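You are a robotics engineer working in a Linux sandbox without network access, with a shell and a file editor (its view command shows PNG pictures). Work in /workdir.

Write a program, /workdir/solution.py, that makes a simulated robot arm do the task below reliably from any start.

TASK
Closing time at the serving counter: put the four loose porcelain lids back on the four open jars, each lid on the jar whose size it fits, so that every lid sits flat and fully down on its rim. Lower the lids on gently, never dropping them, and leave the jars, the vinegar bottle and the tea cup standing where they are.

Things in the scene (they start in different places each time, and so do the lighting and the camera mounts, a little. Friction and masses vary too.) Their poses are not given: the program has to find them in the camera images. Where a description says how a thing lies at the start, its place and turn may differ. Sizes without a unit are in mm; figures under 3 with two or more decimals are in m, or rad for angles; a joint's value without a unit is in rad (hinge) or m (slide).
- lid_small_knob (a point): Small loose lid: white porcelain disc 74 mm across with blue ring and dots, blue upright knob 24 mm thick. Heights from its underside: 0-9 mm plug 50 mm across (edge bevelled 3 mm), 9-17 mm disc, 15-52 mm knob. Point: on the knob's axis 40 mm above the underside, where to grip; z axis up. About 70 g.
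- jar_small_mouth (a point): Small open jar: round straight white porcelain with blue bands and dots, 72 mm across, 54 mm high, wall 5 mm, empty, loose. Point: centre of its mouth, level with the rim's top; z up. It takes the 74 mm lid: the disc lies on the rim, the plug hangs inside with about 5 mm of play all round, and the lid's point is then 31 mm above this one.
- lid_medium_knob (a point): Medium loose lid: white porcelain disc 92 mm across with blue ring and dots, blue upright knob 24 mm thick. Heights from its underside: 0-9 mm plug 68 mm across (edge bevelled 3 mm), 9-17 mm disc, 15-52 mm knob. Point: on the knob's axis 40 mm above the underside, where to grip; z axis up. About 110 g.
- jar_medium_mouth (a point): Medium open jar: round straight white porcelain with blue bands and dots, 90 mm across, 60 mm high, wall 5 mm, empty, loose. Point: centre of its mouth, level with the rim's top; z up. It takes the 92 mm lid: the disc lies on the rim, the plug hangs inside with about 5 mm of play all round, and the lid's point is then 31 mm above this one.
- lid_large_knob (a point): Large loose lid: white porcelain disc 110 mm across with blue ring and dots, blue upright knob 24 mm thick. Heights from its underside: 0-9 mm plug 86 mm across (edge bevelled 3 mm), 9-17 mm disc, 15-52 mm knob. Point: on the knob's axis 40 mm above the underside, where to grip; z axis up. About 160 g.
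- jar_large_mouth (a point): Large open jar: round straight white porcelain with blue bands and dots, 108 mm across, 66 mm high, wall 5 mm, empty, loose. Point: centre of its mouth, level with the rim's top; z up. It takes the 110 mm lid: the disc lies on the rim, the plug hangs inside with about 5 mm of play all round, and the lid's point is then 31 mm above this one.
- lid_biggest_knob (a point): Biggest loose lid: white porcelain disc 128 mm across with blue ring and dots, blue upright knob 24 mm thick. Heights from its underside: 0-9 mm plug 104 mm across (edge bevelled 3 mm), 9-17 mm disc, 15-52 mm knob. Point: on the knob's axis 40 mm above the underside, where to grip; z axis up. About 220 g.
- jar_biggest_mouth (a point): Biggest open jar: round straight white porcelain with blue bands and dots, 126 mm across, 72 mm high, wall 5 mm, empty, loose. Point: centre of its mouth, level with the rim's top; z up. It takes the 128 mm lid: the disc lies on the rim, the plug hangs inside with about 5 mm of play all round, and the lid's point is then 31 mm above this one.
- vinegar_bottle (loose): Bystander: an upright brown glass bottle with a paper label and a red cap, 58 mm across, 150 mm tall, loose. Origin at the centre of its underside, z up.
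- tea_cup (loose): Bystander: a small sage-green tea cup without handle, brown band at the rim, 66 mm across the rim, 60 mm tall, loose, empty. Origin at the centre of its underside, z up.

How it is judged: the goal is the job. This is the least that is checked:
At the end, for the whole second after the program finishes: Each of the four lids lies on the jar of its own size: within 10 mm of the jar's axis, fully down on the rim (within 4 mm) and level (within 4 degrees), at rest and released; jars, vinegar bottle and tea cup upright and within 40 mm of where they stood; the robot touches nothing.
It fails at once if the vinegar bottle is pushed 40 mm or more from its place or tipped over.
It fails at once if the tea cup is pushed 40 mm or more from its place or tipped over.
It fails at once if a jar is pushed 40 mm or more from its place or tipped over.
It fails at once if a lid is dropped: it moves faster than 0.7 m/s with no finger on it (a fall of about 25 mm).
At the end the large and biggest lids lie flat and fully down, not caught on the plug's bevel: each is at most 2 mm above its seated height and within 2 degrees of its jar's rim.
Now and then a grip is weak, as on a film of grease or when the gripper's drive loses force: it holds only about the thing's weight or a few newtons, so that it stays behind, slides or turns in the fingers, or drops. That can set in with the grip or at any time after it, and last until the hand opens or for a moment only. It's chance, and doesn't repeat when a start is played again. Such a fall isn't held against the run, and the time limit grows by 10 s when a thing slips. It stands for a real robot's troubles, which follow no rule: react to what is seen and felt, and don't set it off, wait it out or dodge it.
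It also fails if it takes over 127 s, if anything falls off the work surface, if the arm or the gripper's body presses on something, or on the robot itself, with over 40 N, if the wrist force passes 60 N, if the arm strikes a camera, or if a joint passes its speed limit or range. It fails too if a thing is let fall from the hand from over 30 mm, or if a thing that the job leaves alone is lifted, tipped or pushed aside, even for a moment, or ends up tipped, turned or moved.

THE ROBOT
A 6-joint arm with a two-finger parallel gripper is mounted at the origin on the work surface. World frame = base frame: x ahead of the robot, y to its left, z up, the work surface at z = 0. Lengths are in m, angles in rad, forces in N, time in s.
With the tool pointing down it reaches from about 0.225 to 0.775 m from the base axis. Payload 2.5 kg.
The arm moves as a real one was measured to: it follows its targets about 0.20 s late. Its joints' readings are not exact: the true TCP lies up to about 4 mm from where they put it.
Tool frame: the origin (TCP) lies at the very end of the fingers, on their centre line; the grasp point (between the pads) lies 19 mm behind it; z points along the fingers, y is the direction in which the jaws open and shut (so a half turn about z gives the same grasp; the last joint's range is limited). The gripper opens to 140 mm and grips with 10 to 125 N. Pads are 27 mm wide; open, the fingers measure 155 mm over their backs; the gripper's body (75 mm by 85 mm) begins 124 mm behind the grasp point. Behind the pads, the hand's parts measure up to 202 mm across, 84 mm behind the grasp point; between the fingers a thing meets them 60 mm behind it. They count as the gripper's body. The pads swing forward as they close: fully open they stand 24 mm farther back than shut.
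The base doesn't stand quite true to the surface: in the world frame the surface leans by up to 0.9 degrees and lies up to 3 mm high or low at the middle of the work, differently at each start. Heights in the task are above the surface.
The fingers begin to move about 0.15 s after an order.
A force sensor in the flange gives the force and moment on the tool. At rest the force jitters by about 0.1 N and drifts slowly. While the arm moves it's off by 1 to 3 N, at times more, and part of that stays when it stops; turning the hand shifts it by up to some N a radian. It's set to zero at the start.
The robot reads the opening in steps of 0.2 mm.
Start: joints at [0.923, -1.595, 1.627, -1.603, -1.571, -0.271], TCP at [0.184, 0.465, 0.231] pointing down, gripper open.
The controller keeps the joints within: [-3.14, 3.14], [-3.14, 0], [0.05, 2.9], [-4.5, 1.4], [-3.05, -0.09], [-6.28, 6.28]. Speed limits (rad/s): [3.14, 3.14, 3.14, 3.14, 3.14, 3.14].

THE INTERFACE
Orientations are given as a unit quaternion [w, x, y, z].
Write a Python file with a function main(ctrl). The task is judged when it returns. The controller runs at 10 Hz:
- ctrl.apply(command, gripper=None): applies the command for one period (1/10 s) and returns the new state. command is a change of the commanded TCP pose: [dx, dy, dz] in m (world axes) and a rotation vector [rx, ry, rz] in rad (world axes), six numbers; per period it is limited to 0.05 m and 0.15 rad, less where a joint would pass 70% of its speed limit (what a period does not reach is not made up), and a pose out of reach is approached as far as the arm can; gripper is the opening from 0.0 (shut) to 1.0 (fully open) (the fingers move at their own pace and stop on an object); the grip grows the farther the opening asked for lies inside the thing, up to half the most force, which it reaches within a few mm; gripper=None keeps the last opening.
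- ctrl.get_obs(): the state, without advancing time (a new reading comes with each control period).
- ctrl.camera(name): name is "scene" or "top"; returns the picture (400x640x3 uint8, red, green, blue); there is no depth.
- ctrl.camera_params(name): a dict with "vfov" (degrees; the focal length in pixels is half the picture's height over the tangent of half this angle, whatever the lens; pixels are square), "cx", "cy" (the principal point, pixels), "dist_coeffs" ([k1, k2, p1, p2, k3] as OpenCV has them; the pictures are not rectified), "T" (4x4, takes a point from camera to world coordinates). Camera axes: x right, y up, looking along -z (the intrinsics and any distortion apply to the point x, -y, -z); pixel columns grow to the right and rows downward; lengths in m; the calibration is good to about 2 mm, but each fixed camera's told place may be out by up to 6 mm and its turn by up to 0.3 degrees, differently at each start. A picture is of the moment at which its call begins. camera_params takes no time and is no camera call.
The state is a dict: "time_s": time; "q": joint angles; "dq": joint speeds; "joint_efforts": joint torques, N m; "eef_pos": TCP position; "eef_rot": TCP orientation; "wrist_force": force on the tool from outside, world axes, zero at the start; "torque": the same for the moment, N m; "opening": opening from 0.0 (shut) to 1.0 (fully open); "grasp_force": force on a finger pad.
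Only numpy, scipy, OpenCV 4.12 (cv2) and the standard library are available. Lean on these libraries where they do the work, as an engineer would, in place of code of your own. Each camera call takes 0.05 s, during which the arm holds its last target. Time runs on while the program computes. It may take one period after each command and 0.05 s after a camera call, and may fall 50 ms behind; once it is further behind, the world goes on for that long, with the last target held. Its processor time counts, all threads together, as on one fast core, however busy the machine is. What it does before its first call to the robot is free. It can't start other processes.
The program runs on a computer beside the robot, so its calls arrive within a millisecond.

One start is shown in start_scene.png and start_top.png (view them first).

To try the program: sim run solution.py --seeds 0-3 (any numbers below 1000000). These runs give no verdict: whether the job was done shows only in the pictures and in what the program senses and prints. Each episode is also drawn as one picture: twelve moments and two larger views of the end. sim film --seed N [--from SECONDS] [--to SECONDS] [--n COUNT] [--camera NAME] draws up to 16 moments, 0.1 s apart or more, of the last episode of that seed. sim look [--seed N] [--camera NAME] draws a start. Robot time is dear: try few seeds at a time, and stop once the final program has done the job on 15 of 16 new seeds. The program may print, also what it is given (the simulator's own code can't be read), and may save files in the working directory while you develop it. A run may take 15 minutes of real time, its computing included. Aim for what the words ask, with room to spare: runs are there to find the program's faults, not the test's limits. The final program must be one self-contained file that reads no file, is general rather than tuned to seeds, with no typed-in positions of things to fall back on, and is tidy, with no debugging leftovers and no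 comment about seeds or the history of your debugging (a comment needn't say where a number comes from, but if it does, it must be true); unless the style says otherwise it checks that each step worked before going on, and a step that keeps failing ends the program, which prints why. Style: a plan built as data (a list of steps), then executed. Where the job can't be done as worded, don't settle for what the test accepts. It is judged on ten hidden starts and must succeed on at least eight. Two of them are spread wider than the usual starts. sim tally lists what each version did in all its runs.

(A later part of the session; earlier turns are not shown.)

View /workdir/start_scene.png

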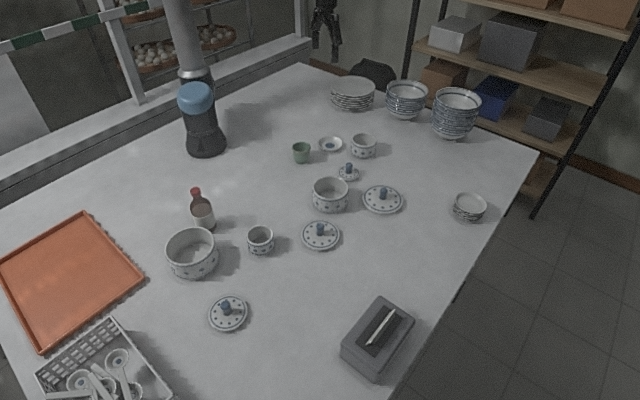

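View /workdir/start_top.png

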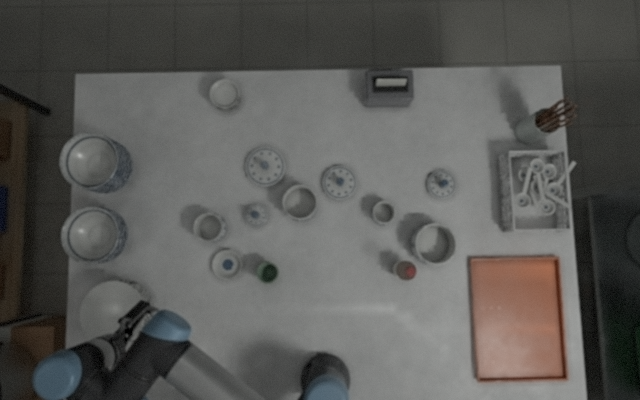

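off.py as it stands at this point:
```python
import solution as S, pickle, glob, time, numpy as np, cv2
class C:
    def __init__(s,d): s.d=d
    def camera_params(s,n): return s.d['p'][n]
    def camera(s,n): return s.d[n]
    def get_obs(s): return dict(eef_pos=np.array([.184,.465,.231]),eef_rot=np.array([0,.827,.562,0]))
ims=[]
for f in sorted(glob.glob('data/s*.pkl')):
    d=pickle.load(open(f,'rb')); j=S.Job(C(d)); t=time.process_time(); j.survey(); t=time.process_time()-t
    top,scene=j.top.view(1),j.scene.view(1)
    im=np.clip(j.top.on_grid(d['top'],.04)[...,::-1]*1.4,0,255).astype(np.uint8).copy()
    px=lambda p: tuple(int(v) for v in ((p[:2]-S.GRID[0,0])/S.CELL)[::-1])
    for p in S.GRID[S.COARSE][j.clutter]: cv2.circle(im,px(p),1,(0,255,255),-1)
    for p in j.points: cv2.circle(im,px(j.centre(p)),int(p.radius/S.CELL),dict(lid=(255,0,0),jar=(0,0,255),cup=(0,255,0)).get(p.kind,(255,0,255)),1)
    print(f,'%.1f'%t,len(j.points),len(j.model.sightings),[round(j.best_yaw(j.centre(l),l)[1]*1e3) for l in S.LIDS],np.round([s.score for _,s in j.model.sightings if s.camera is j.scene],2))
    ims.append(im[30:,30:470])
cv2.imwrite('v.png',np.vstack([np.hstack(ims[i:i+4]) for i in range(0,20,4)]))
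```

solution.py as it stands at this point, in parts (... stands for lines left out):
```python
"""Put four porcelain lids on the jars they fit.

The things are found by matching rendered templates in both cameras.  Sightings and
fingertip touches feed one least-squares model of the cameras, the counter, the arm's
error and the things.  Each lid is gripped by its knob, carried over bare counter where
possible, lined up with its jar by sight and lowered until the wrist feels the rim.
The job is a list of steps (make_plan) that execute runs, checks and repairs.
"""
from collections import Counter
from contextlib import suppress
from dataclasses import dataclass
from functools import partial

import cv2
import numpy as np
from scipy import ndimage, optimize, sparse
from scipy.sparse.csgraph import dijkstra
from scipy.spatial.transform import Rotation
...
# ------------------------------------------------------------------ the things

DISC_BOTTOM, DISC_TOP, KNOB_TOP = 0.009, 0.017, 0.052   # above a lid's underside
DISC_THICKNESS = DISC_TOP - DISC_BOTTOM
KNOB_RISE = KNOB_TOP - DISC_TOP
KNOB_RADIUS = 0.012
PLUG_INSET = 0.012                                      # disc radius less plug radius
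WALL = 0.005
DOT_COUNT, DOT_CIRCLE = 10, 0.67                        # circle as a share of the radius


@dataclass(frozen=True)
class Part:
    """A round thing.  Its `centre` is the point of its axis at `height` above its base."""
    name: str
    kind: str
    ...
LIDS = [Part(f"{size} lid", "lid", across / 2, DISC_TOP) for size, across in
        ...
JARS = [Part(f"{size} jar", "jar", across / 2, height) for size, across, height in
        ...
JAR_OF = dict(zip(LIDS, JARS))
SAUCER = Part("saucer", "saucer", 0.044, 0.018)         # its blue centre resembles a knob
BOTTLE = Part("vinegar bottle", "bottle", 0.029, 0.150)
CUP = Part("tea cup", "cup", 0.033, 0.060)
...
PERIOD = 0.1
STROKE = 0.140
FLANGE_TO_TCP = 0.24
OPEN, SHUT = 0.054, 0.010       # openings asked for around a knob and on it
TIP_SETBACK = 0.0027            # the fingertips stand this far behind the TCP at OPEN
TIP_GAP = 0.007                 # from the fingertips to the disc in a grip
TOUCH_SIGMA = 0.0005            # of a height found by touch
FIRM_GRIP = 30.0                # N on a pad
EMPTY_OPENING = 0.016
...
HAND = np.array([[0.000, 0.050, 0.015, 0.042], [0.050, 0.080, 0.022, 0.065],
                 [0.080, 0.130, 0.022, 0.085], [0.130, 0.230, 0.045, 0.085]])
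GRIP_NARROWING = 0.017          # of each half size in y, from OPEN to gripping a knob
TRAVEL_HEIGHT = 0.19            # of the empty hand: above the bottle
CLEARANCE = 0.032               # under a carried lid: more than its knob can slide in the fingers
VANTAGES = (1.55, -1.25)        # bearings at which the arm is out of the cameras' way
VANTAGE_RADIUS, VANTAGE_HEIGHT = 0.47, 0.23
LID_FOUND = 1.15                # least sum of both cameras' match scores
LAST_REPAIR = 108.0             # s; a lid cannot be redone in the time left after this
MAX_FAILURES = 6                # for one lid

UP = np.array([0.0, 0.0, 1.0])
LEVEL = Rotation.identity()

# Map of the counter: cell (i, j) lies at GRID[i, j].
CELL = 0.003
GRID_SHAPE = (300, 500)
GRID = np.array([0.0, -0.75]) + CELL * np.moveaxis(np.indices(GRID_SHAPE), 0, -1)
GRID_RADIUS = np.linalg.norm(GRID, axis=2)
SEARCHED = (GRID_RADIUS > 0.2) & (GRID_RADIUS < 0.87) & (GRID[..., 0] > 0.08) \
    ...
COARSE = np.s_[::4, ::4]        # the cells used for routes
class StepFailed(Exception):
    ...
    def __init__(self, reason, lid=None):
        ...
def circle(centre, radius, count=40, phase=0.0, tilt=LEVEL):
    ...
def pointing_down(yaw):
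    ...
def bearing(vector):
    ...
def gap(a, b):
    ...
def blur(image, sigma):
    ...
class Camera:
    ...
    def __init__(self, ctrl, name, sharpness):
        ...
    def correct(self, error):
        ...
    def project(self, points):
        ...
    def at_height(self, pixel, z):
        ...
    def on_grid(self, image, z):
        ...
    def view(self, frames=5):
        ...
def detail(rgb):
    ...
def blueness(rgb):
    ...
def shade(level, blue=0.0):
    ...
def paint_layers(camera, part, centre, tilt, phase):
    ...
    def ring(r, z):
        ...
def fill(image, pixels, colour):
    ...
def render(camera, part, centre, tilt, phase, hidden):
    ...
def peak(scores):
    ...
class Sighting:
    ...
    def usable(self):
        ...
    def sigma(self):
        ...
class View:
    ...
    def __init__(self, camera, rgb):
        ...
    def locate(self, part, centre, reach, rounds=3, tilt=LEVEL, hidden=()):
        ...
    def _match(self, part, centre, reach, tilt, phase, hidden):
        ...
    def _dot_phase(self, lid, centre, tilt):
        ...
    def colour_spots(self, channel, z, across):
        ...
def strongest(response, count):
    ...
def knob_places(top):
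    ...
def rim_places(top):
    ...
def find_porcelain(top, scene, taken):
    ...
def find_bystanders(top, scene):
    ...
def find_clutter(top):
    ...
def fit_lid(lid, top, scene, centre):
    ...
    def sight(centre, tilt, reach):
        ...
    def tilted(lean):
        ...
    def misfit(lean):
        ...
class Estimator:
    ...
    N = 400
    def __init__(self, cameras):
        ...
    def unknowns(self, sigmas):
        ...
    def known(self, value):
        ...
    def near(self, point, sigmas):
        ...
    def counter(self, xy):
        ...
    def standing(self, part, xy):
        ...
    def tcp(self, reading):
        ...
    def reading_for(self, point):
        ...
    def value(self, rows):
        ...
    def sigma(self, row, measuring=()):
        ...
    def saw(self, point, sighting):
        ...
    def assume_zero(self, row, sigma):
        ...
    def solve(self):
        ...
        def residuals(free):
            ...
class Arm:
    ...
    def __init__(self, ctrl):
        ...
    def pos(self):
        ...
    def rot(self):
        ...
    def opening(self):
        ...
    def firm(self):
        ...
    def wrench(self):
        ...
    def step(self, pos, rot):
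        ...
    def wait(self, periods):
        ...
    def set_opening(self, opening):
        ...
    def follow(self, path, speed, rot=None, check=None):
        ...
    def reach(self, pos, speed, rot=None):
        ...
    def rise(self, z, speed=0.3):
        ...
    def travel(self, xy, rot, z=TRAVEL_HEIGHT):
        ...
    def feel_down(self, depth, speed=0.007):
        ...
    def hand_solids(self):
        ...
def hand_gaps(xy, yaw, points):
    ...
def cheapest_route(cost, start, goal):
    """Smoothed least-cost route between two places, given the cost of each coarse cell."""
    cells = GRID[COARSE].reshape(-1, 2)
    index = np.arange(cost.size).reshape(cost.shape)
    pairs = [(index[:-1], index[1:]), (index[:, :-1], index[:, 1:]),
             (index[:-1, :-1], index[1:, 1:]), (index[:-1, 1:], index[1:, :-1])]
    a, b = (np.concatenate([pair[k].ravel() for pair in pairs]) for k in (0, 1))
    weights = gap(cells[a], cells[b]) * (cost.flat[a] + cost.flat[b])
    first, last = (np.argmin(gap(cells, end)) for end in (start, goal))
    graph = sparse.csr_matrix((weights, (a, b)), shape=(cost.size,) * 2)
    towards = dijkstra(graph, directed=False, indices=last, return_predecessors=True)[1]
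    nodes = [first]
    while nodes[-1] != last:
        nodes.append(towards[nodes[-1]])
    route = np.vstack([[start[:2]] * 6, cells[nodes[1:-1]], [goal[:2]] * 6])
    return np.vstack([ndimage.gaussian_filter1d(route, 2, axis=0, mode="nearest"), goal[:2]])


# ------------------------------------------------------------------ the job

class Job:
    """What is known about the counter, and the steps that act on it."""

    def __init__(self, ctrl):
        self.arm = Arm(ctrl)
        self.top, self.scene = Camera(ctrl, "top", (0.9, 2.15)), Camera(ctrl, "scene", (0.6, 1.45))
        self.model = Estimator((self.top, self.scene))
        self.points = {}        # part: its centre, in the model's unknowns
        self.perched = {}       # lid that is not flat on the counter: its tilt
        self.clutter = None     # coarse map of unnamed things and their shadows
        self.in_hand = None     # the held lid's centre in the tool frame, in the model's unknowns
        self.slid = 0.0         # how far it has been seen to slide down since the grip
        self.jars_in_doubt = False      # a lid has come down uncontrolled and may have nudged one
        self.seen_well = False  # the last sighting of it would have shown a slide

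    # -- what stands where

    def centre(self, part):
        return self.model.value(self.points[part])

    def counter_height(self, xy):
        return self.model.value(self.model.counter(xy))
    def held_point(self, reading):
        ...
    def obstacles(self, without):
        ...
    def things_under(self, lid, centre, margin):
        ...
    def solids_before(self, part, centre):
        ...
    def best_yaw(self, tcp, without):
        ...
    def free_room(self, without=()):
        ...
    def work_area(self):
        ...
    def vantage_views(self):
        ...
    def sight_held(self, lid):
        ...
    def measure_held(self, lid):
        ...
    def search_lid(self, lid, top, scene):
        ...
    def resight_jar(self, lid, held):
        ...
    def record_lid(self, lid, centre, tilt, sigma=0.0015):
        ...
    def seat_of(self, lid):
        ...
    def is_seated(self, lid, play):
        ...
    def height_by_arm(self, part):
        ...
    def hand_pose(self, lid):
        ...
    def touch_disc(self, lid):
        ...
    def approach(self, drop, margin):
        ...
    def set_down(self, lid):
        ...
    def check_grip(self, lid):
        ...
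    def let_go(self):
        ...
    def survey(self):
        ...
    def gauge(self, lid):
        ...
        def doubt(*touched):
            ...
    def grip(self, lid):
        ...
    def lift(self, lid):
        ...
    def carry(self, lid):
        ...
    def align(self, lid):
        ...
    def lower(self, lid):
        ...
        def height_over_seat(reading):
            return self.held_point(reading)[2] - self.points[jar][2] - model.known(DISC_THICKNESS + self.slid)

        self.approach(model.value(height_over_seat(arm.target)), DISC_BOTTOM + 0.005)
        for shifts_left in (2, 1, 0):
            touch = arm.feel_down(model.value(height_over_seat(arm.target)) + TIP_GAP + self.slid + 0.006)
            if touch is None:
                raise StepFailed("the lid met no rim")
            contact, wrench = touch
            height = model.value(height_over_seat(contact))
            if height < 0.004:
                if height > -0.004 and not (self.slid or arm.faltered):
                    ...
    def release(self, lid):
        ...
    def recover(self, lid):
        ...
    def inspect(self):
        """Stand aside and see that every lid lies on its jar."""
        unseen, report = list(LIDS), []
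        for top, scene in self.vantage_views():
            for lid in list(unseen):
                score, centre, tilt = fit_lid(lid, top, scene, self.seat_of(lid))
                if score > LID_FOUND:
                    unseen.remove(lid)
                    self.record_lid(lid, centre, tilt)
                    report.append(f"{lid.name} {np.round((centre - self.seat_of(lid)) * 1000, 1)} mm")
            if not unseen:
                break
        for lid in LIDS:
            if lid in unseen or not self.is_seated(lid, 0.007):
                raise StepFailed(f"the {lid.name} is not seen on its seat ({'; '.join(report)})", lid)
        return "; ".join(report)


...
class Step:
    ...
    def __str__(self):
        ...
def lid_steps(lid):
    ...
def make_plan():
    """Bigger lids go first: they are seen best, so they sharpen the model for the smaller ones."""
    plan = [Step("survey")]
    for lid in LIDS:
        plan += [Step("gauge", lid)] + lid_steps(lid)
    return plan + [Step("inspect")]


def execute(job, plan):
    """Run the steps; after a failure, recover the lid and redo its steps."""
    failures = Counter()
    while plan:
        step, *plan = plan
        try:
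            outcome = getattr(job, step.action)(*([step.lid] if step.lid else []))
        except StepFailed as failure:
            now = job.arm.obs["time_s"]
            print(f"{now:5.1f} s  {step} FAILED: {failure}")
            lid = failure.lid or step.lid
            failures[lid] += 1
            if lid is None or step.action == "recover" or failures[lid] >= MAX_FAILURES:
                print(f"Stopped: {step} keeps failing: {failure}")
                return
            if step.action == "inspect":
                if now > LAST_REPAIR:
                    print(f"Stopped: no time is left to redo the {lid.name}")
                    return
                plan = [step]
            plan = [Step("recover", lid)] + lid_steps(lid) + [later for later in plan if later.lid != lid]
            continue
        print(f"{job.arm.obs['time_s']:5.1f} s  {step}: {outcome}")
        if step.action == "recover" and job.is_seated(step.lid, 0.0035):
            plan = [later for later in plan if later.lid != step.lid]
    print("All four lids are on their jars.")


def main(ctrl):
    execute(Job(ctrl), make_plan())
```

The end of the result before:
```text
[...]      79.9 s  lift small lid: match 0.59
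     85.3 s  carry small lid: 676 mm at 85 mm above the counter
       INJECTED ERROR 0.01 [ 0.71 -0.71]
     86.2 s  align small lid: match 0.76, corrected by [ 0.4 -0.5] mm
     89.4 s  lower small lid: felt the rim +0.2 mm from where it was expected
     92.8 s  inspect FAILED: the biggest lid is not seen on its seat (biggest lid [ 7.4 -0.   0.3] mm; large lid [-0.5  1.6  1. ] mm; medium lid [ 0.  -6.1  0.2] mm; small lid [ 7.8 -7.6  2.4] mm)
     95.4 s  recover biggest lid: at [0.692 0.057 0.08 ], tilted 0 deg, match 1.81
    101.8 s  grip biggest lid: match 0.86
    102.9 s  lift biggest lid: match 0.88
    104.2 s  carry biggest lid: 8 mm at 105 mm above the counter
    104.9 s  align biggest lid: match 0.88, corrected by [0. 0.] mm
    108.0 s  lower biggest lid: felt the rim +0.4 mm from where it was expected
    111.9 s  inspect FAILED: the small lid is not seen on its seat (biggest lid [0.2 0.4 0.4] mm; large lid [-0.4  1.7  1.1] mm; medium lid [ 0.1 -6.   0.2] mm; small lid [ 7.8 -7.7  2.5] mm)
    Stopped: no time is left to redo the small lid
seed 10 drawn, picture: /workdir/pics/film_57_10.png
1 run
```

```bash
cd /workdir; python3 - <<'E'
s=open('solution.py').read()
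def rep(a,b,n=1):
    global s
    assert s.count(a)>=1,a
    s=s.replace(a,b)
def between(a,b,new):
    global s
    i=s.index(a); j=s.index(b,i); s=s[:i]+new+s[j:]
rep("self.is_seated(lid, 0.007)","self.is_seated(lid, PLAY)")
rep("WALL = 0.005\n","WALL = 0.005\nPLAY = 0.005                                            # of a plug in its jar\n")
rep("            if height < 0.004:\n                if height > -0.004 and","            if height < (0.0055 if lid in self.perched else 0.004):     # a perched lid's grip height is only seen\n                if abs(height) < 0.004 and")
between("LAST_REPAIR =","MAX_FAILURES",'''TIME_LIMIT, INSPECTION_TIME, REDO_TIME = 127.0, 8.0, 19.0
''')
between("def execute","def main",'''def without_steps_for(lid, plan):
    return [step for step in plan if step.lid != lid]


def execute(job, plan):
    """Run the steps; after a failure, recover the lid and redo its steps.  Returns how it ended."""
    failures = Counter()
    while plan:
        step, *plan = plan
        if step.action == "inspect" and job.now > TIME_LIMIT - INSPECTION_TIME:
            return "The lids are placed, but no time is left to inspect them."
        try:
            outcome = getattr(job, step.action)(*([step.lid] if step.lid else []))
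        except StepFailed as failure:
            print(f"{job.now:5.1f} s  {step} FAILED: {failure}")
            lid = failure.lid or step.lid
            failures[lid] += 1
            if lid is None or step.action == "recover" or failures[lid] >= MAX_FAILURES:
                return f"Stopped: {step} keeps failing: {failure}"
            if step.action == "inspect":
                if job.now > TIME_LIMIT - REDO_TIME:
                    return f"Stopped: no time is left to redo the {lid.name}."
                plan = [step]
            plan = [Step("recover", lid)] + lid_steps(lid) + without_steps_for(lid, plan)
            continue
        print(f"{job.now:5.1f} s  {step}: {outcome}")
        if step.action == "recover" and job.is_seated(step.lid, 0.7 * PLAY):
            plan = without_steps_for(step.lid, plan)
    return "All four lids are on their jars."


''')
rep("    execute(Job(ctrl), make_plan())","    print(execute(Job(ctrl), make_plan()))")
rep('''    # -- what stands where
''','''    @property
    def now(self):
        return self.arm.ctrl.get_obs()["time_s"]

    # -- what stands where
''')
open('solution.py','w').write(s)
E
sed -n '/^class Job/,/^def make_plan/p' solution.py; awk 'length>120' solution.py
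```

```text
class Job:
    """What is known about the counter, and the steps that act on it."""

    def __init__(self, ctrl):
        self.arm = Arm(ctrl)
        self.top, self.scene = Camera(ctrl, "top", (0.9, 2.15)), Camera(ctrl, "scene", (0.6, 1.45))
        self.model = Estimator((self.top, self.scene))
        self.points = {}        # part: its centre, in the model's unknowns
        self.perched = {}       # lid that is not flat on the counter: its tilt
        self.clutter = None     # coarse map of unnamed things and their shadows
        self.in_hand = None     # the held lid's centre in the tool frame, in the model's unknowns
        self.slid = 0.0         # how far it has been seen to slide down since the grip
        self.jars_in_doubt = False      # a lid has come down uncontrolled and may have nudged one
        self.seen_well = False  # the last sighting of it would have shown a slide

    @property
    def now(self):
        return self.arm.ctrl.get_obs()["time_s"]

    # -- what stands where

    def centre(self, part):
        return self.model.value(self.points[part])

    def counter_height(self, xy):
        return self.model.value(self.model.counter(xy))

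    def held_point(self, reading):
        """Centre of the held lid, but for any slide, with the TCP at this reading."""
        return self.model.tcp(reading) + self.arm.rot.as_matrix() @ self.in_hand

    def obstacles(self, without):
        """Upright cylinders (x, y, top, radius) around the known things."""
        rows = []
        for part in self.points:
            if part != without:
                x, y, z = self.centre(part)
                rows.append((x, y, z, part.radius))
                if part.kind == "lid":
                    rows.append((x, y, z + KNOB_RISE, KNOB_RADIUS))
        return np.array(rows)

    def things_under(self, lid, centre, margin):
        """The obstacles that come within `margin` of lying under the lid."""
        things = self.obstacles(without=lid)
        return things[gap(things, centre) - things[:, 3] < lid.radius + margin]

    def solids_before(self, part, centre):
        """Outlines of the things that can hide a part at `centre` from the scene camera."""
        solids = []
        for other in self.points:
            at = self.centre(other)
            if other != part and gap(at, centre) > 0.05 and gap(at, self.scene.pos) < gap(centre, self.scene.pos):
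                base = circle(at - UP * other.height, other.radius, 16)
                head = circle(at, 0.016 if other == BOTTLE else other.radius, 16)
                solids.append(np.vstack([base, base + UP * other.height * 0.65, head]))
                if other.kind == "lid":
                    solids.append(np.vstack([circle(at + UP * z, KNOB_RADIUS, 8) for z in (0, KNOB_RISE)]))
        return solids

    def best_yaw(self, tcp, without):
        """(yaw, room): the turn that keeps the hand clear and shows the camera the gap between the fingers."""
        things = self.obstacles(without)
        things = things[(gap(things, tcp) > things[:, 3]) | (things[:, 2] > tcp[2] + 0.015)]    # not what it rests on
        within_height = tcp[2] + HAND[:, :1] < things[:, 2] + 0.01
        clutter = GRID[COARSE][self.clutter]
        options = []
        for turn in np.radians(np.arange(-90, 90, 10)):
            yaw = bearing(self.scene.pos - tcp) + turn
            room = np.min(hand_gaps(tcp, yaw, things) - things[:, 3], where=within_height, initial=1.0)
            crowding = np.sum(hand_gaps(tcp, yaw, clutter)[2] < 0.015)
            options.append((200 * max(0.0, 0.025 - room) + 0.1 * crowding + turn ** 2, yaw, room))
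        return min(options)[1:]

    def free_room(self, without=()):
        """Coarse map of the distance to the nearest known thing."""
        return np.min([gap(GRID[COARSE], self.centre(part)) - part.radius
                       for part in self.points if part not in without], axis=0)

    def work_area(self):
        """Coarse map of where the arm moves freely among the things."""
        ys = [self.centre(part)[1] for part in LIDS + JARS]
        y = GRID[COARSE][..., 1]
        return (GRID_RADIUS[COARSE] > 0.28) & (GRID_RADIUS[COARSE] < 0.71) & (GRID[COARSE][..., 0] > 0.22) \
            & (y > min(ys)) & (y < max(ys))

    # -- looking

    def vantage_views(self):
        """Yield both cameras' views with the arm swung aside, the nearer side first."""
        for angle in sorted(VANTAGES, key=lambda angle: abs(angle - bearing(self.arm.target))):
            xy = VANTAGE_RADIUS * np.array([np.cos(angle), np.sin(angle)])
            self.arm.travel(xy, None, VANTAGE_HEIGHT)
            self.arm.wait(1)
            yield self.top.view(), self.scene.view()

    def sight_held(self, lid):
        """Where the model expects the held lid, and where the scene camera sees it."""
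        point = self.held_point(self.arm.pos)
        expected = self.model.value(point)
        view = self.scene.view(4)
        hidden = self.arm.hand_solids() + self.solids_before(lid, expected)
        sighting = view.locate(lid, expected - UP * self.slid, 0.014, hidden=hidden)
        if sighting.score < 0.7:
            lower = view.locate(lid, expected - UP * 0.018, 0.012, hidden=hidden)
            if lower.score > sighting.score + 0.15:
                sighting = lower
        return point, sighting

    def measure_held(self, lid):
        """Add a sighting of the held lid to the model, telling a slide from a sideways error."""
        model = self.model
        point, sighting = self.sight_held(lid)
        slide = model.unknowns([0.015])[0]
        point = point + model.unknowns([0.0008, 0.0008, 0.0004]) - np.outer(UP, slide)
        model.saw(point, sighting)
        model.solve()
        self.slid, self.seen_well = model.value(slide), sighting.score > 0.55
        if self.slid < max(0.003, 2.5 * model.sigma(slide)):
            self.slid = 0.0
            model.assume_zero(slide, 0.0002)
            model.solve()
        return model.value(point), sighting

    def search_lid(self, lid, top, scene):
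        """(score, centre, tilt) of the best match anywhere on the counter or on a thing."""
        others = [self.centre(other) for other in LIDS if other != lid]
        guesses = []
        for xy in knob_places(top):
            above = top.locate(lid, np.append(xy, 0.035), 0.015, rounds=2)
            centres = [self.top.at_height(above.pixel, self.counter_height(xy) + DISC_TOP + lift)
                       for lift in np.arange(0, 0.09, 0.014)]
            centres = [c for c in centres if min(np.linalg.norm(c - other) for other in others) > 0.03]
            if above.score > 0.35 and centres:
                scores = [scene.locate(lid, centre, 0.007, rounds=1).score for centre in centres]
                guesses.append((above.score + max(scores), centres[np.argmax(scores)]))
        guesses.sort(key=lambda guess: -guess[0])
        tries = 1 if guesses and guesses[0][0] > 1.5 else 3
        return max((fit_lid(lid, top, scene, centre) for _, centre in guesses[:tries]),
                   key=lambda fit: fit[0], default=(0.0, None, None))

    def resight_jar(self, lid, held):
        """Follow a jar that has been nudged, by what shows of it under its hovering lid."""
        jar = JAR_OF[lid]
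        centre = self.centre(jar)
        outline = np.vstack([circle(held - UP * depth, lid.radius + wider, 16) for depth, wider in
                             ((0, 0.004), (DISC_THICKNESS, 0.004), (DISC_TOP, 0.004 - PLUG_INSET))])
        hidden = [outline] + self.arm.hand_solids() + self.solids_before(jar, centre)
        sighting = self.scene.view(4).locate(jar, centre, 0.025, hidden=hidden)
        if sighting.score > 0.42 and gap(sighting.centre, centre) > 0.003:
            self.points[jar] = self.points[jar] + self.model.known(sighting.centre - centre)

    def record_lid(self, lid, centre, tilt, sigma=0.0015):
        if tilt is LEVEL and centre[2] < self.counter_height(centre) + DISC_TOP + 0.005:
            self.points[lid] = self.model.standing(lid, centre)
            for row, value in zip(self.points[lid][:2], centre):
                self.model.assume_zero(row - self.model.known(value), sigma)
            self.perched.pop(lid, None)
        else:
            self.points[lid] = self.model.near(centre, [0.002] * 3)
            self.perched[lid] = tilt
        self.model.solve()

    def seat_of(self, lid):
        """Centre of the lid when it is on its jar."""
        return self.centre(JAR_OF[lid]) + UP * DISC_THICKNESS

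    def is_seated(self, lid, play):
        """Whether the lid was last seen level, down on its jar and within `play` of its axis."""
        centre, seat = self.centre(lid), self.seat_of(lid)
        return self.perched.get(lid) is LEVEL and gap(centre, seat) < play and -0.01 < centre[2] - seat[2] < 0.004

    # -- touching

    def height_by_arm(self, part):
        """The reading of TCP height that goes with a part's centre, in the model's unknowns."""
        centre = self.centre(part)
        return self.points[part][2] - self.model.tcp(centre)[2] + self.model.known(centre[2])

    def hand_pose(self, lid):
        """Orientation of the hand for taking a lid where it lies."""
        yaw, room = self.best_yaw(self.centre(lid), without=lid)
        if room < 0.002:
            raise StepFailed(f"there is no room for the hand at the {lid.name}")
        return self.perched.get(lid, LEVEL) * pointing_down(yaw)

    def touch_disc(self, lid):
        """Measure a lid's height by lowering the open fingertips onto its disc, either side of the knob."""
        model, arm, rot = self.model, self.arm, self.hand_pose(lid)
        reading = model.reading_for(self.centre(lid) - UP * TIP_SETBACK)
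        doubt = 0.003 + 3 * model.sigma(self.height_by_arm(lid))
        arm.set_opening(OPEN)
        if gap(arm.target, reading) > 0.008 or (rot * arm.target_rot.inv()).magnitude() > 0.2:
            arm.travel(reading, rot)
        arm.reach(reading + UP * doubt, 0.25, rot)
        touch = arm.feel_down(2 * doubt + 0.003)
        if touch is None:
            raise StepFailed(f"the fingertips did not meet the {lid.name}")
        model.assume_zero(self.height_by_arm(lid) - model.known(touch[0][2] + TIP_SETBACK), TOUCH_SIGMA)

    def approach(self, drop, margin):
        """Lower the held lid most of the way to a contact `drop` below, unless it may have slid unseen.

        Returns the drop that is left.
        """
        arm = self.arm
        quick = max(0.0, drop - margin - (0 if self.seen_well and not arm.faltered else 0.025))
        if quick:
            arm.follow(arm.target - UP * quick, 0.07)
            arm.wait(1)
        return drop - quick

    def set_down(self, lid):
        """Lower the held lid onto what is under it.  Returns its centre if that is bare counter."""
        self.arm.wait(3)
        centre, _ = self.measure_held(lid)
        counter = self.counter_height(centre)
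        under = self.things_under(lid, centre, 0.0)
        support = np.max(under[:, 2], initial=counter)
        drop = self.approach(centre[2] - DISC_TOP - support, 0.006)
        self.arm.feel_down(drop + support - counter + 0.004 + self.slid * self.arm.firm, speed=0.01)
        return None if len(under) else np.append(centre[:2], counter + DISC_TOP)

    def check_grip(self, lid):
        """A grip that has weakened is given up wherever there is bare counter to set the lid on."""
        if (self.arm.faltered or self.slid) and not len(self.things_under(lid, self.arm.target, 0.006)):
            raise StepFailed(f"weak grip: {self.arm.obs['grasp_force']:.0f} N, slid {self.slid * 1000:.0f} mm")

    def let_go(self):
        self.arm.holding = False
        self.arm.set_opening(OPEN)
        self.arm.wait(5)

    # -- the steps

    def survey(self):
        """Find all the things and fit the model to both cameras' sightings."""
        for top, scene in self.vantage_views():
            bystanders = find_bystanders(top, scene)
            found = find_porcelain(top, scene, bystanders.values())
            missing = [part.name for part in LIDS + JARS + [BOTTLE] if part not in {**found, **bystanders}]
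            if not missing:
                break
        else:
            raise StepFailed("cannot find the " + ", ".join(missing))
        model = self.model
        for part, xy in bystanders.items():
            self.points[part] = model.known(np.append(xy, part.height))
        for part, (above, aside) in found.items():
            self.points[part] = model.standing(part, above.centre)
            model.saw(self.points[part], above)
            model.saw(self.points[part], aside)
        model.solve()
        model.sightings.clear()     # sight again, now knowing what hides what
        for part in found:
            if part != SAUCER:
                centre = self.centre(part)
                model.saw(self.points[part], top.locate(part, centre, 0.005))
                model.saw(self.points[part], scene.locate(part, centre, 0.005,
                                                          hidden=self.solids_before(part, centre)))
        model.solve()
        self.clutter = find_clutter(top)[COARSE] & (self.free_room() > 0.025)
        return ", ".join(f"{part.name} {np.round(self.centre(part)[:2], 3)}" for part in self.points)

    def gauge(self, lid):
        """Touch another loose lid first, if that tells much about the height of this lid's jar."""
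        def doubt(*touched):
            return self.model.sigma(self.height_by_arm(JAR_OF[lid]), [self.height_by_arm(t) for t in touched])

        others = [other for other in LIDS if other != lid and other not in self.perched]
        other = min(others, key=lambda other: doubt(lid, other), default=lid)
        if doubt(lid) < max(0.0012, 1.25 * doubt(lid, other)):
            return "not needed"
        self.touch_disc(other)
        self.arm.rise(TRAVEL_HEIGHT)
        self.model.solve()
        return f"touched the {other.name}; the jar's height will be known to {doubt(lid) * 1000:.1f} mm"

    def grip(self, lid):
        """Close the fingers on the knob, just above the disc."""
        model, arm = self.model, self.arm
        if lid in self.perched:
            axis, rot = self.perched[lid].apply(UP), self.hand_pose(lid)
            reading = model.reading_for(self.centre(lid) + axis * (TIP_GAP + 0.002))
            arm.set_opening(OPEN)
            arm.travel(reading + axis * 0.05, rot)
            arm.follow(reading + axis * 0.05, 0.2, rot)
            arm.reach(reading, 0.05, rot)
        else:
            self.touch_disc(lid)
            arm.rise(arm.target[2] + TIP_SETBACK + TIP_GAP)
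            arm.wait(2)
        arm.set_opening(SHUT)
        arm.wait(5)
        if not EMPTY_OPENING < arm.opening < 2 * KNOB_RADIUS + 0.004:
            raise StepFailed(f"the fingers missed the knob: they are {arm.opening * 1000:.0f} mm apart")
        arm.holding, self.slid = True, 0.0
        offset = arm.rot.as_matrix().T @ (self.points[lid] - model.tcp(arm.pos))
        offset[1] = 0       # the jaws centre the knob between them
        self.in_hand = offset + model.unknowns([0.0007, 0.0004, 0.0003])
        point, sighting = self.sight_held(lid)
        model.saw(point, sighting)
        model.solve()
        arm.faltered, self.seen_well = not arm.firm, False
        self.check_grip(lid)
        return f"match {sighting.score:.2f}"

    def lift(self, lid):
        """Raise the lid a little and see that it comes along."""
        arm = self.arm
        tilt, centre = self.perched.get(lid, LEVEL), self.centre(lid)
        if tilt is LEVEL:
            arm.reach(arm.target + UP * 0.02, 0.08)
        else:
            lowest = centre[2] - DISC_TOP - lid.radius * np.sin(tilt.magnitude())
            support = np.max(self.things_under(lid, centre, 0.01)[:, 2], initial=lowest)
            arm.rise(arm.target[2] + support - lowest + 0.012, 0.08)
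            arm.reach(arm.target, 0.08, tilt.inv() * arm.target_rot)
        _, sighting = self.measure_held(lid)
        self.check_grip(lid)
        return f"match {sighting.score:.2f}"

    def carry(self, lid):
        """Take the lid to just above its jar, around the other things rather than over them."""
        model, arm, jar = self.model, self.arm, JAR_OF[lid]
        hang = -model.value(arm.rot.as_matrix() @ self.in_hand)[2] + DISC_TOP      # TCP to underside
        hover = self.centre(jar) + UP * (CLEARANCE + hang)
        yaw, room = self.best_yaw(hover - UP * (CLEARANCE + DISC_BOTTOM), without=lid)
        if room < 0.002:
            raise StepFailed("there is no room for the hand at the jar")
        rot = pointing_down(yaw)
        goal = model.reading_for(hover)
        goal[:2] -= rot.apply(model.value(self.in_hand))[:2]

        overlap = lid.radius + 0.025 - self.free_room(without=(lid, jar))
        by_bottle = 0.14 - gap(GRID[COARSE], self.centre(BOTTLE))
        cost = 1 + 250 * np.maximum(overlap, 0) + 400 * np.maximum(by_bottle, 0) + 20 * ~self.work_area() \
            + 8 * ndimage.uniform_filter(np.float32(self.clutter), 9)
        route = cheapest_route(cost, arm.target, goal)

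        things, z = self.obstacles(without=lid), goal[2]
        along = np.cumsum(gap(route, np.vstack([arm.target[:2], route[:-1]])) + 1e-9)
        start_yaw = bearing(arm.target_rot.apply([1, 0, 0]))
        turn = (rot * arm.target_rot.inv()).as_rotvec()[2]
        for xy, share in zip(route, along / along[-1]):
            under_lid = gap(things, xy) - things[:, 3] < lid.radius + 0.014
            under_hand = hand_gaps(xy, start_yaw + share * turn, things) - things[:, 3] < 0.008
            z = max(z, np.max(things[:, 2] + CLEARANCE + hang, where=under_lid, initial=0),
                    np.max(things[:, 2] + CLEARANCE - HAND[:, :1], where=under_hand, initial=0))
        check = partial(self.check_grip, lid)
        arm.follow(np.append(arm.target[:2], max(z, arm.target[2])), 0.15, check=check)
        arm.follow(np.column_stack([route, np.full(len(route), z)]), 0.22, rot, check)
        arm.reach(goal, 0.12, rot)
        return f"{along[-1] * 1000:.0f} mm at {(z - hang) * 1000:.0f} mm above the counter"

    def align(self, lid):
        """Centre the lid over its jar by sight."""
        for _ in range(3):
            centre, sighting = self.measure_held(lid)
            if self.jars_in_doubt:
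                self.resight_jar(lid, centre)
            error = (self.centre(JAR_OF[lid]) - centre) * [1, 1, 0]
            self.arm.follow(self.arm.target + error, 0.04)
            if np.linalg.norm(error) < 0.004:
                return f"match {sighting.score:.2f}, corrected by {np.round(error[:2] * 1000, 1)} mm"
            self.arm.wait(3)
        raise StepFailed("the lid does not come to rest over its jar")

    def lower(self, lid):
        """Lower the lid until its disc is felt on the rim, shifting it if the plug lands there first."""
        model, arm, jar = self.model, self.arm, JAR_OF[lid]

        def height_over_seat(reading):
            return self.held_point(reading)[2] - self.points[jar][2] - model.known(DISC_THICKNESS + self.slid)

        self.approach(model.value(height_over_seat(arm.target)), DISC_BOTTOM + 0.005)
        for shifts_left in (2, 1, 0):
            touch = arm.feel_down(model.value(height_over_seat(arm.target)) + TIP_GAP + self.slid + 0.006)
            if touch is None:
                raise StepFailed("the lid met no rim")
            contact, wrench = touch
            height = model.value(height_over_seat(contact))
            if height < (0.0055 if lid in self.perched else 0.004):     # a perched lid's grip height is only seen
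                if abs(height) < 0.004 and not (self.slid or arm.faltered):
                    model.assume_zero(height_over_seat(contact) - model.known(0.0005), 0.0008)
                return f"felt the rim {height * 1000:+.1f} mm from where it was expected"
            lever = FLANGE_TO_TCP + TIP_GAP + DISC_TOP
            pressed = (np.array([-wrench[4], wrench[3]]) - lever * wrench[:2]) / max(wrench[2], 1.0)
            if not shifts_left or arm.faltered or self.slid or np.linalg.norm(pressed) < 0.5 * (lid.radius - PLUG_INSET):
                break
            arm.rise(arm.target[2] + 0.002)
            arm.follow(arm.target - 0.005 * np.append(pressed, 0) / np.linalg.norm(pressed), 0.03)
            arm.wait(2)
        raise StepFailed(f"the lid stops {height * 1000:.0f} mm above its seat")

    def release(self, lid):
        """Open the fingers and take the hand straight up."""
        self.let_go()
        if self.arm.opening < OPEN - 0.005:
            raise StepFailed("the fingers did not open")
        self.points[lid] = self.points[JAR_OF[lid]] + self.model.known(UP * DISC_THICKNESS)
        self.perched[lid] = LEVEL
        self.arm.rise(TRAVEL_HEIGHT)
        self.model.solve()
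        return "done"

    def recover(self, lid):
        """After a failure: set the lid down if it is still held, and find out where it is now."""
        centre = None
        if self.arm.holding:
            with suppress(StepFailed):      # if it slips out meanwhile, it is searched for below
                centre = self.set_down(lid)
        self.let_go()
        if centre is not None:
            self.record_lid(lid, centre, LEVEL, sigma=0.003)
            return "set down on the counter"
        for top, scene in self.vantage_views():
            score, centre, tilt = self.search_lid(lid, top, scene)
            if score > LID_FOUND:
                self.record_lid(lid, centre, tilt)
                self.jars_in_doubt = True
                return f"at {np.round(centre, 3)}, tilted {np.degrees(tilt.magnitude()):.0f} deg, match {score:.2f}"
        raise StepFailed("the lid is not to be seen with its knob up")

    def inspect(self):
        """Stand aside and see that every lid lies on its jar."""
        unseen, report = list(LIDS), []
        for top, scene in self.vantage_views():
            for lid in list(unseen):
                score, centre, tilt = fit_lid(lid, top, scene, self.seat_of(lid))
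                if score > LID_FOUND:
                    unseen.remove(lid)
                    self.record_lid(lid, centre, tilt)
                    report.append(f"{lid.name} {np.round((centre - self.seat_of(lid)) * 1000, 1)} mm")
            if not unseen:
                break
        for lid in LIDS:
            if lid in unseen or not self.is_seated(lid, PLAY):
                raise StepFailed(f"the {lid.name} is not seen on its seat ({'; '.join(report)})", lid)
        return "; ".join(report)


# ------------------------------------------------------------------ the plan

@dataclass(frozen=True)
class Step:
    action: str             # the name of a Job method
    lid: Part = None

    def __str__(self):
        return f"{self.action} {self.lid.name}" if self.lid else self.action


def lid_steps(lid):
    return [Step(action, lid) for action in ("grip", "lift", "carry", "align", "lower", "release")]


def make_plan():
            if not shifts_left or arm.faltered or self.slid or np.linalg.norm(pressed) < 0.5 * (lid.radius - PLUG_INSET):
```

```bash
cd /workdir; python3 - <<'E'
s=open('solution.py').read()
def rep(a,b,n=1):
    global s
    assert s.count(a)>=1,a
    s=s.replace(a,b)
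def between(a,b,new):
    global s
    i=s.index(a); j=s.index(b,i); s=s[:i]+new+s[j:]
between("        others = [self.centre(other) for other in LIDS if other != lid]","    def resight_jar",'''        others = [self.centre(other) for other in LIDS if other != lid]

        def vacant(centre):
            return min(np.linalg.norm(centre - other) for other in others) > 0.03

        guesses = []
        for xy in knob_places(top):
            above, as_saucer = (top.locate(part, np.append(xy, 0.03), 0.015, rounds=2) for part in (lid, SAUCER))
            centres = [self.top.at_height(above.pixel, self.counter_height(xy) + DISC_TOP + lift)
                       for lift in np.arange(0, 0.09, 0.014)]
            centres = list(filter(vacant, centres))
            if centres and above.score > 0.35 and as_saucer.score < max(0.85, above.score):
                scores = [scene.locate(lid, centre, 0.007, rounds=1).score for centre in centres]
                guesses.append((above.score + max(scores), centres[np.argmax(scores)]))
        guesses.sort(key=lambda guess: -guess[0])
        tries = 1 if guesses and guesses[0][0] > 1.5 else 3
        fits = [fit_lid(lid, top, scene, centre) for _, centre in guesses[:tries]]
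        return max((fit for fit in fits if vacant(fit[1])), key=lambda fit: fit[0], default=(0.0, None, None))

''')
rep('''            if not shifts_left or arm.faltered or self.slid or np.linalg.norm(pressed) < 0.5 * (lid.radius - PLUG_INSET):
''','''            on_plug_edge = np.linalg.norm(pressed) > 0.5 * (lid.radius - PLUG_INSET)
            if not (shifts_left and on_plug_edge) or arm.faltered or self.slid:
''')
rep('''        self.jars_in_doubt = False      # a lid has come down uncontrolled and may have nudged one
        self.seen_well = False  # the last sighting of it would have shown a slide
''','''        self.seen_well = False  # the last sighting of it would have shown a slide
        self.jars_in_doubt = False      # a lid has come down uncontrolled and may have nudged one
''')
rep('''    def record_lid(self, lid, centre, tilt, sigma=0.0015):
''','''    def record_lid(self, lid, centre, tilt, sigma=0.0015):
        """Enter a lid's new place in the model, either flat on the counter or perched."""
''')
rep("The things are found by matching","The things are found by matching")
rep('''The job is a list of steps (make_plan) that execute runs, checks and repairs.''','''The job is a list of steps, built by `make_plan`, that `execute` runs and repairs.''')
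open('solution.py','w').write(s)
E
cat > o4.py <<'E'
from solution import *
import pickle,glob
src=open('off.py').read(); exec(src[src.index('class C'):src.index('ims=[]')])
for f in sorted(glob.glob('data/s*.pkl')):
    d=pickle.load(open(f,'rb')); j=Job(C(d)); top,scene=j.top.view(1),j.scene.view(1); j.vantage_views=lambda:[(top,scene)]; j.survey(); o=[]
    for l in LIDS:
        s,c,t=j.search_lid(l,top,scene); o.append('%.2f %s %.0f'%(s,np.round((c-j.centre(l))*1e3,1),np.degrees(t.magnitude())))
    print(f[5:8],*o,sep=' | ')
E
export OMP_NUM_THREADS=1 OPENBLAS_NUM_THREADS=1; python3 o4.py; sim run solution.py --seeds 100-103 > f1.log; grep -E 'seed|peaks|FAILED|recover|inspect|lower|All four|Stopped|placed|Error' f1.log
```

```text
s00 | 1.65 [ 0.1  0.1 -1. ] 0 | 1.86 [0. 0. 0.] 0 | 1.78 [ 0.  -0.   0.1] 0 | 1.54 [-0.2  0.8 -2.9] 0
s01 | 1.89 [-0. -0. -0.] 0 | 1.84 [ 0.1 -0.   0.4] 0 | 1.68 [ 0.1 -0.1  0. ] 0 | 1.54 [-0.3  0.2 -0.7] 0
s02 | 1.85 [ 0. -0.  0.] 0 | 1.83 [ 0.1 -0.   0.5] 0 | 1.68 [-0.   0.  -0.2] 0 | 1.63 [-0.   0.1 -0.4] 0
s03 | 1.86 [ 0.  0. -0.] 0 | 1.71 [ 0.  -0.   0.1] 0 | 1.65 [-0.1  0.2 -0.9] 0 | 1.65 [ 0.2 -0.1  0.7] 0
s04 | 1.88 [-0.   0.1 -0.3] 0 | 1.85 [-0.   0.  -0.2] 0 | 1.79 [ 0.  0. -0.] 0 | 1.65 [-0.   0.   0.1] 0
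s05 | 1.78 [ 0.  -0.1  0.2] 0 | 1.86 [ 0. -0. -0.] 0 | 1.62 [-0.  -0.1  0.8] 0 | 1.67 [ 0.1 -0.   0.2] 0
s06 | 1.89 [-0.   0.1 -0.1] 0 | 1.85 [ 0.  -0.   0.1] 0 | 1.76 [-0.  -0.   0.2] 0 | 1.48 [-0.2  0.4 -0.2] 0
s07 | 1.87 [ 0.  -0.   0.1] 0 | 1.75 [ 0. -0. -0.] 0 | 1.67 [-0.   0.  -0.1] 0 | 1.63 [-0.4  0.1 -0.7] 0
s08 | 1.85 [-0. -0.  0.] 0 | 1.74 [-0.1  0.1 -0.5] 0 | 1.71 [ 0.  -0.  -0.1] 0 | 1.49 [-0.   0.4 -1.5] 0
s09 | 1.88 [-0.  0. -0.] 0 | 1.84 [ 0.1 -0.   0.3] 0 | 1.79 [ 0.1 -0.   0.2] 0 | 1.42 [-0.   0.7 -1.5] 0
s10 | 1.81 [ 0.1 -0.   0.4] 0 | 1.81 [ 0.1 -0.   0.2] 0 | 1.71 [-0.   0.1 -0.4] 0 | 1.33 [ 0.3 -0.4  1.1] 0
s11 | 1.82 [-0.  -0.  -0.1] 0 | 1.83 [-0.   0.2 -0.6] 0 | 1.76 [0. 0. 0.] 0 | 1.63 [ 0.1  0.1 -0.2] 0
s12 | 1.82 [ 0.  -0.   0.1] 0 | 1.81 [-0.   0.  -0.1] 0 | 1.74 [ 0.1 -0.3  0.8] 0 | 1.59 [-0.1  0.3 -1.4] 0
s13 | 1.83 [-0.   0.1 -0.2] 0 | 1.80 [ 0.  -0.1  0.3] 0 | 1.81 [ 0.  -0.1 -0. ] 0 | 1.64 [-0.  -0.1  0.1] 0
s14 | 1.88 [ 0.1 -0.   0.3] 0 | 1.81 [-0.   0.  -0.1] 0 | 1.72 [-0.2  0.2 -0.6] 0 | 1.62 [-0.1  0.  -0.4] 0
s15 | 1.86 [-0.1  0.  -0.2] 0 | 1.76 [ 0.   0.1 -0.3] 0 | 1.74 [-0.1  0.1 -0.3] 0 | 1.49 [-0.2  0.8 -2.1] 0
s16 | 1.87 [ 0.  -0.   0.2] 0 | 1.81 [0. 0. 0.] 0 | 1.69 [-0.2  0.2 -1. ] 0 | 1.63 [-0.1  0.1 -0.2] 0
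s17 | 1.72 [-0.1 -0.2  1. ] 0 | 1.85 [0.  0.  0.2] 0 | 1.50 [-0.  -0.2  0.6] 0 | 1.45 [0.  0.3 0.2] 0
s18 | 1.87 [0.1 0.  0.3] 0 | 1.83 [-0.1  0.1 -0.4] 0 | 1.75 [ 0.  -0.1  0.5] 0 | 1.32 [-0.4 -1.6  4.9] 0
s19 | 1.86 [-0.   0.  -0.2] 0 | 1.81 [ 0. -0.  0.] 0 | 1.75 [ 0.  -0.   0.2] 0 | 1.62 [-0.1  0.  -0.3] 0
seed 100: ran (105.89 s, 2.19 s of it while the program computed)
  peaks (forces smoothed over 0.04 s; joint_speed as a share of its limit): {'wrist_N': 14.02, 'joint_speed': 0.38}
     28.5 s  lower biggest lid: felt the rim -0.7 mm from where it was expected
     45.6 s  lower large lid: felt the rim -0.4 mm from where it was expected
     53.0 s  lift medium lid FAILED: weak grip: 66 N, slid 0 mm
     56.4 s  recover medium lid: set down on the counter
     67.0 s  lower medium lid: felt the rim -0.1 mm from where it was expected
     76.6 s  carry small lid FAILED: weak grip: 11 N, slid 0 mm
     82.6 s  recover small lid: set down on the counter
     99.2 s  lower small lid: felt the rim -0.1 mm from where it was expected
    104.6 s  inspect: biggest lid [ 0.7 -1.2 -1.5] mm; large lid [ 0.8 -0.7  0.1] mm; medium lid [ 0.3 -0.1  0.2] mm; small lid [ 4.   1.8 -4.3] mm
    All four lids are on their jars.
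seed 101: ran (84.82 s, 2.12 s of it while the program computed)
  peaks (forces smoothed over 0.04 s; joint_speed as a share of its limit): {'wrist_N': 15.47, 'joint_speed': 0.37}
     11.3 s  lift biggest lid FAILED: weak grip: 20 N, slid 18 mm
     12.9 s  recover biggest lid: set down on the counter
     24.7 s  lower biggest lid: felt the rim -0.0 mm from where it was expected
     40.8 s  lower large lid: felt the rim +1.7 mm from where it was expected
     62.8 s  lower medium lid: felt the rim -0.3 mm from where it was expected
     78.1 s  lower small lid: felt the rim +0.1 mm from where it was expected
     83.5 s  inspect: biggest lid [-0.3 -0.  -0.5] mm; large lid [-0.6  0.1 -0.4] mm; medium lid [ 1.2 -0.9 -1.3] mm; small lid [-0.7  1.9 -2.5] mm
    All four lids are on their jars.
seed 102: ran (76.03 s, 1.93 s of it while the program computed)
  peaks (forces smoothed over 0.04 s; joint_speed as a share of its limit): {'wrist_N': 16.6, 'joint_speed': 0.44}
     18.4 s  lower biggest lid: felt the rim +0.1 mm from where it was expected
     35.2 s  lower large lid: felt the rim +0.7 mm from where it was expected
     50.5 s  lower medium lid: felt the rim -0.5 mm from where it was expected
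     69.6 s  lower small lid: felt the rim -0.3 mm from where it was expected
     74.7 s  inspect: biggest lid [-0.1  1.  -0.7] mm; large lid [-0.3  1.1 -0.9] mm; medium lid [-0.3  0.5 -0.7] mm; small lid [ 0.9  0.8 -4.7] mm
    All four lids are on their jars.
seed 103: ran (80.08 s, 2.28 s of it while the program computed)
  peaks (forces smoothed over 0.04 s; joint_speed as a share of its limit): {'wrist_N': 17.88, 'joint_speed': 0.46}
     19.7 s  lower biggest lid: felt the rim -1.5 mm from where it was expected
     42.0 s  lower large lid: felt the rim +0.6 mm from where it was expected
     58.4 s  lower medium lid: felt the rim -0.1 mm from where it was expected
     73.6 s  lower small lid: felt the rim -0.0 mm from where it was expected
     78.8 s  inspect: biggest lid [ 1.9 -2.  -0.8] mm; large lid [ 0.2  0.1 -0.3] mm; medium lid [ 1.4 -1.1 -1.1] mm; small lid [ 0.8 -0.3 -3.7] mm
    All four lids are on their jars.
seed 100 drawn, picture: /workdir/pics/film_61_100.png
seed 101 drawn, picture: /workdir/pics/film_61_101.png
seed 102 drawn, picture: /workdir/pics/film_61_102.png
seed 103 drawn, picture: /workdir/pics/film_61_103.png
```

View /workdir/pics/film_61_100.png

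```bash
cd /workdir; sed -n '/seed 100/,/All four/p' f1.log | cut -c1-330 | head -48
```

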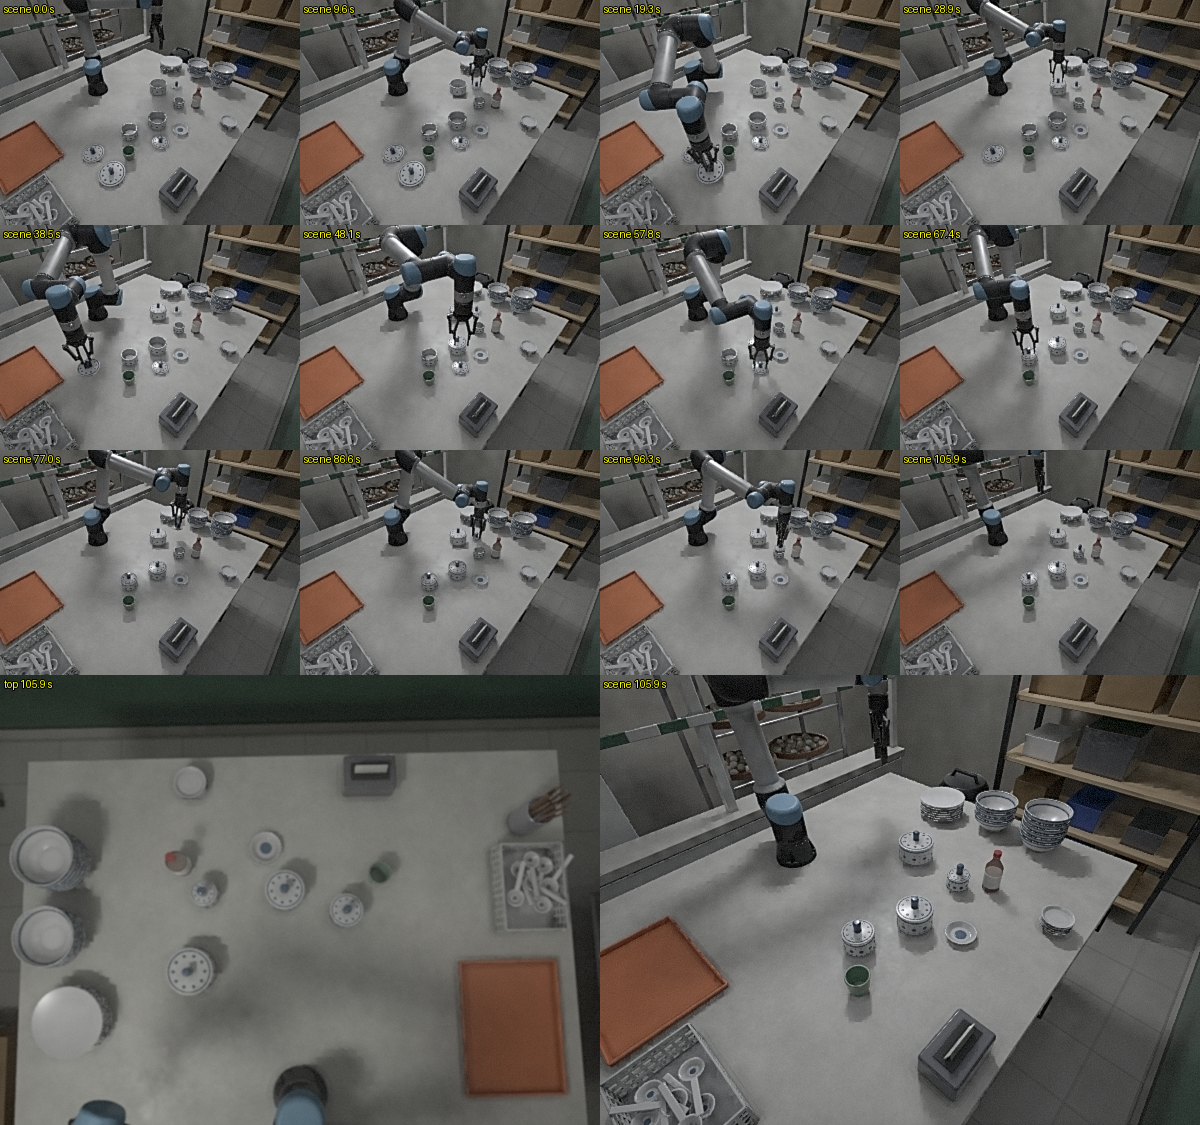

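```text
seed 100: ran (105.89 s, 2.19 s of it while the program computed)
  peaks (forces smoothed over 0.04 s; joint_speed as a share of its limit): {'wrist_N': 14.02, 'joint_speed': 0.38}
  printed:
      2.4 s  survey: vinegar bottle [0.648 0.318], tea cup [ 0.612 -0.252], biggest lid [ 0.621 -0.363], large lid [ 0.462 -0.357], medium lid [ 0.675 -0.07 ], small lid [0.425 0.424], biggest jar [0.35  0.292], large jar [0.57  0.027], medium jar [ 0.509 -0.144], small jar [0.566 0.253], saucer [0.697 0.077]
     10.3 s  gauge biggest lid: touched the small lid; the jar's height will be known to 0.9 mm
     17.9 s  grip biggest lid: match 0.93
     18.9 s  lift biggest lid: match 0.93
     24.8 s  carry biggest lid: 796 mm at 105 mm above the counter
     25.2 s  align biggest lid: match 0.74, corrected by [-0.5  1.4] mm
     28.5 s  lower biggest lid: felt the rim -0.7 mm from where it was expected
     29.9 s  release biggest lid: done
     29.9 s  gauge large lid: not needed
     36.3 s  grip large lid: match 0.92
     37.3 s  lift large lid: match 0.91
     41.9 s  carry large lid: 510 mm at 98 mm above the counter
     42.3 s  align large lid: match 0.73, corrected by [0.2 0.3] mm
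     45.6 s  lower large lid: felt the rim -0.4 mm from where it was expected
     47.0 s  release large lid: done
     47.0 s  gauge medium lid: not needed
     52.0 s  grip medium lid: match 0.84
     53.0 s  lift medium lid FAILED: weak grip: 66 N, slid 0 mm
     56.4 s  recover medium lid: set down on the counter
     59.4 s  grip medium lid: match 0.85
     60.4 s  lift medium lid: match 0.83
     63.4 s  carry medium lid: 184 mm at 92 mm above the counter
     63.8 s  align medium lid: match 0.76, corrected by [ 0.2 -0.2] mm
     67.0 s  lower medium lid: felt the rim -0.1 mm from where it was expected
     68.5 s  release medium lid: done
     68.5 s  gauge small lid: not needed
     74.3 s  grip small lid: match 0.57
     75.4 s  lift small lid: match 0.67
     76.6 s  carry small lid FAILED: weak grip: 11 N, slid 0 mm
     82.6 s  recover small lid: set down on the counter
     88.2 s  grip small lid: match 0.51
     89.2 s  lift small lid: match 0.37
     92.3 s  carry small lid: 227 mm at 85 mm above the counter
     92.7 s  align small lid: match 0.36, corrected by [0.1 0. ] mm
     99.2 s  lower small lid: felt the rim -0.1 mm from where it was expected
    100.7 s  release small lid: done
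    104.6 s  inspect: biggest lid [ 0.7 -1.2 -1.5] mm; large lid [ 0.8 -0.7  0.1] mm; medium lid [ 0.3 -0.1  0.2] mm; small lid [ 4.   1.8 -4.3] mm
    All four lids are on their jars.
seed 100 drawn, picture: /workdir/pics/film_61_100.png
seed 101 drawn, picture: /workdir/pics/film_61_101.png
seed 102 drawn, picture: /workdir/pics/film_61_102.png
seed 103 drawn, picture: /workdir/pics/film_61_103.png
4 run
```

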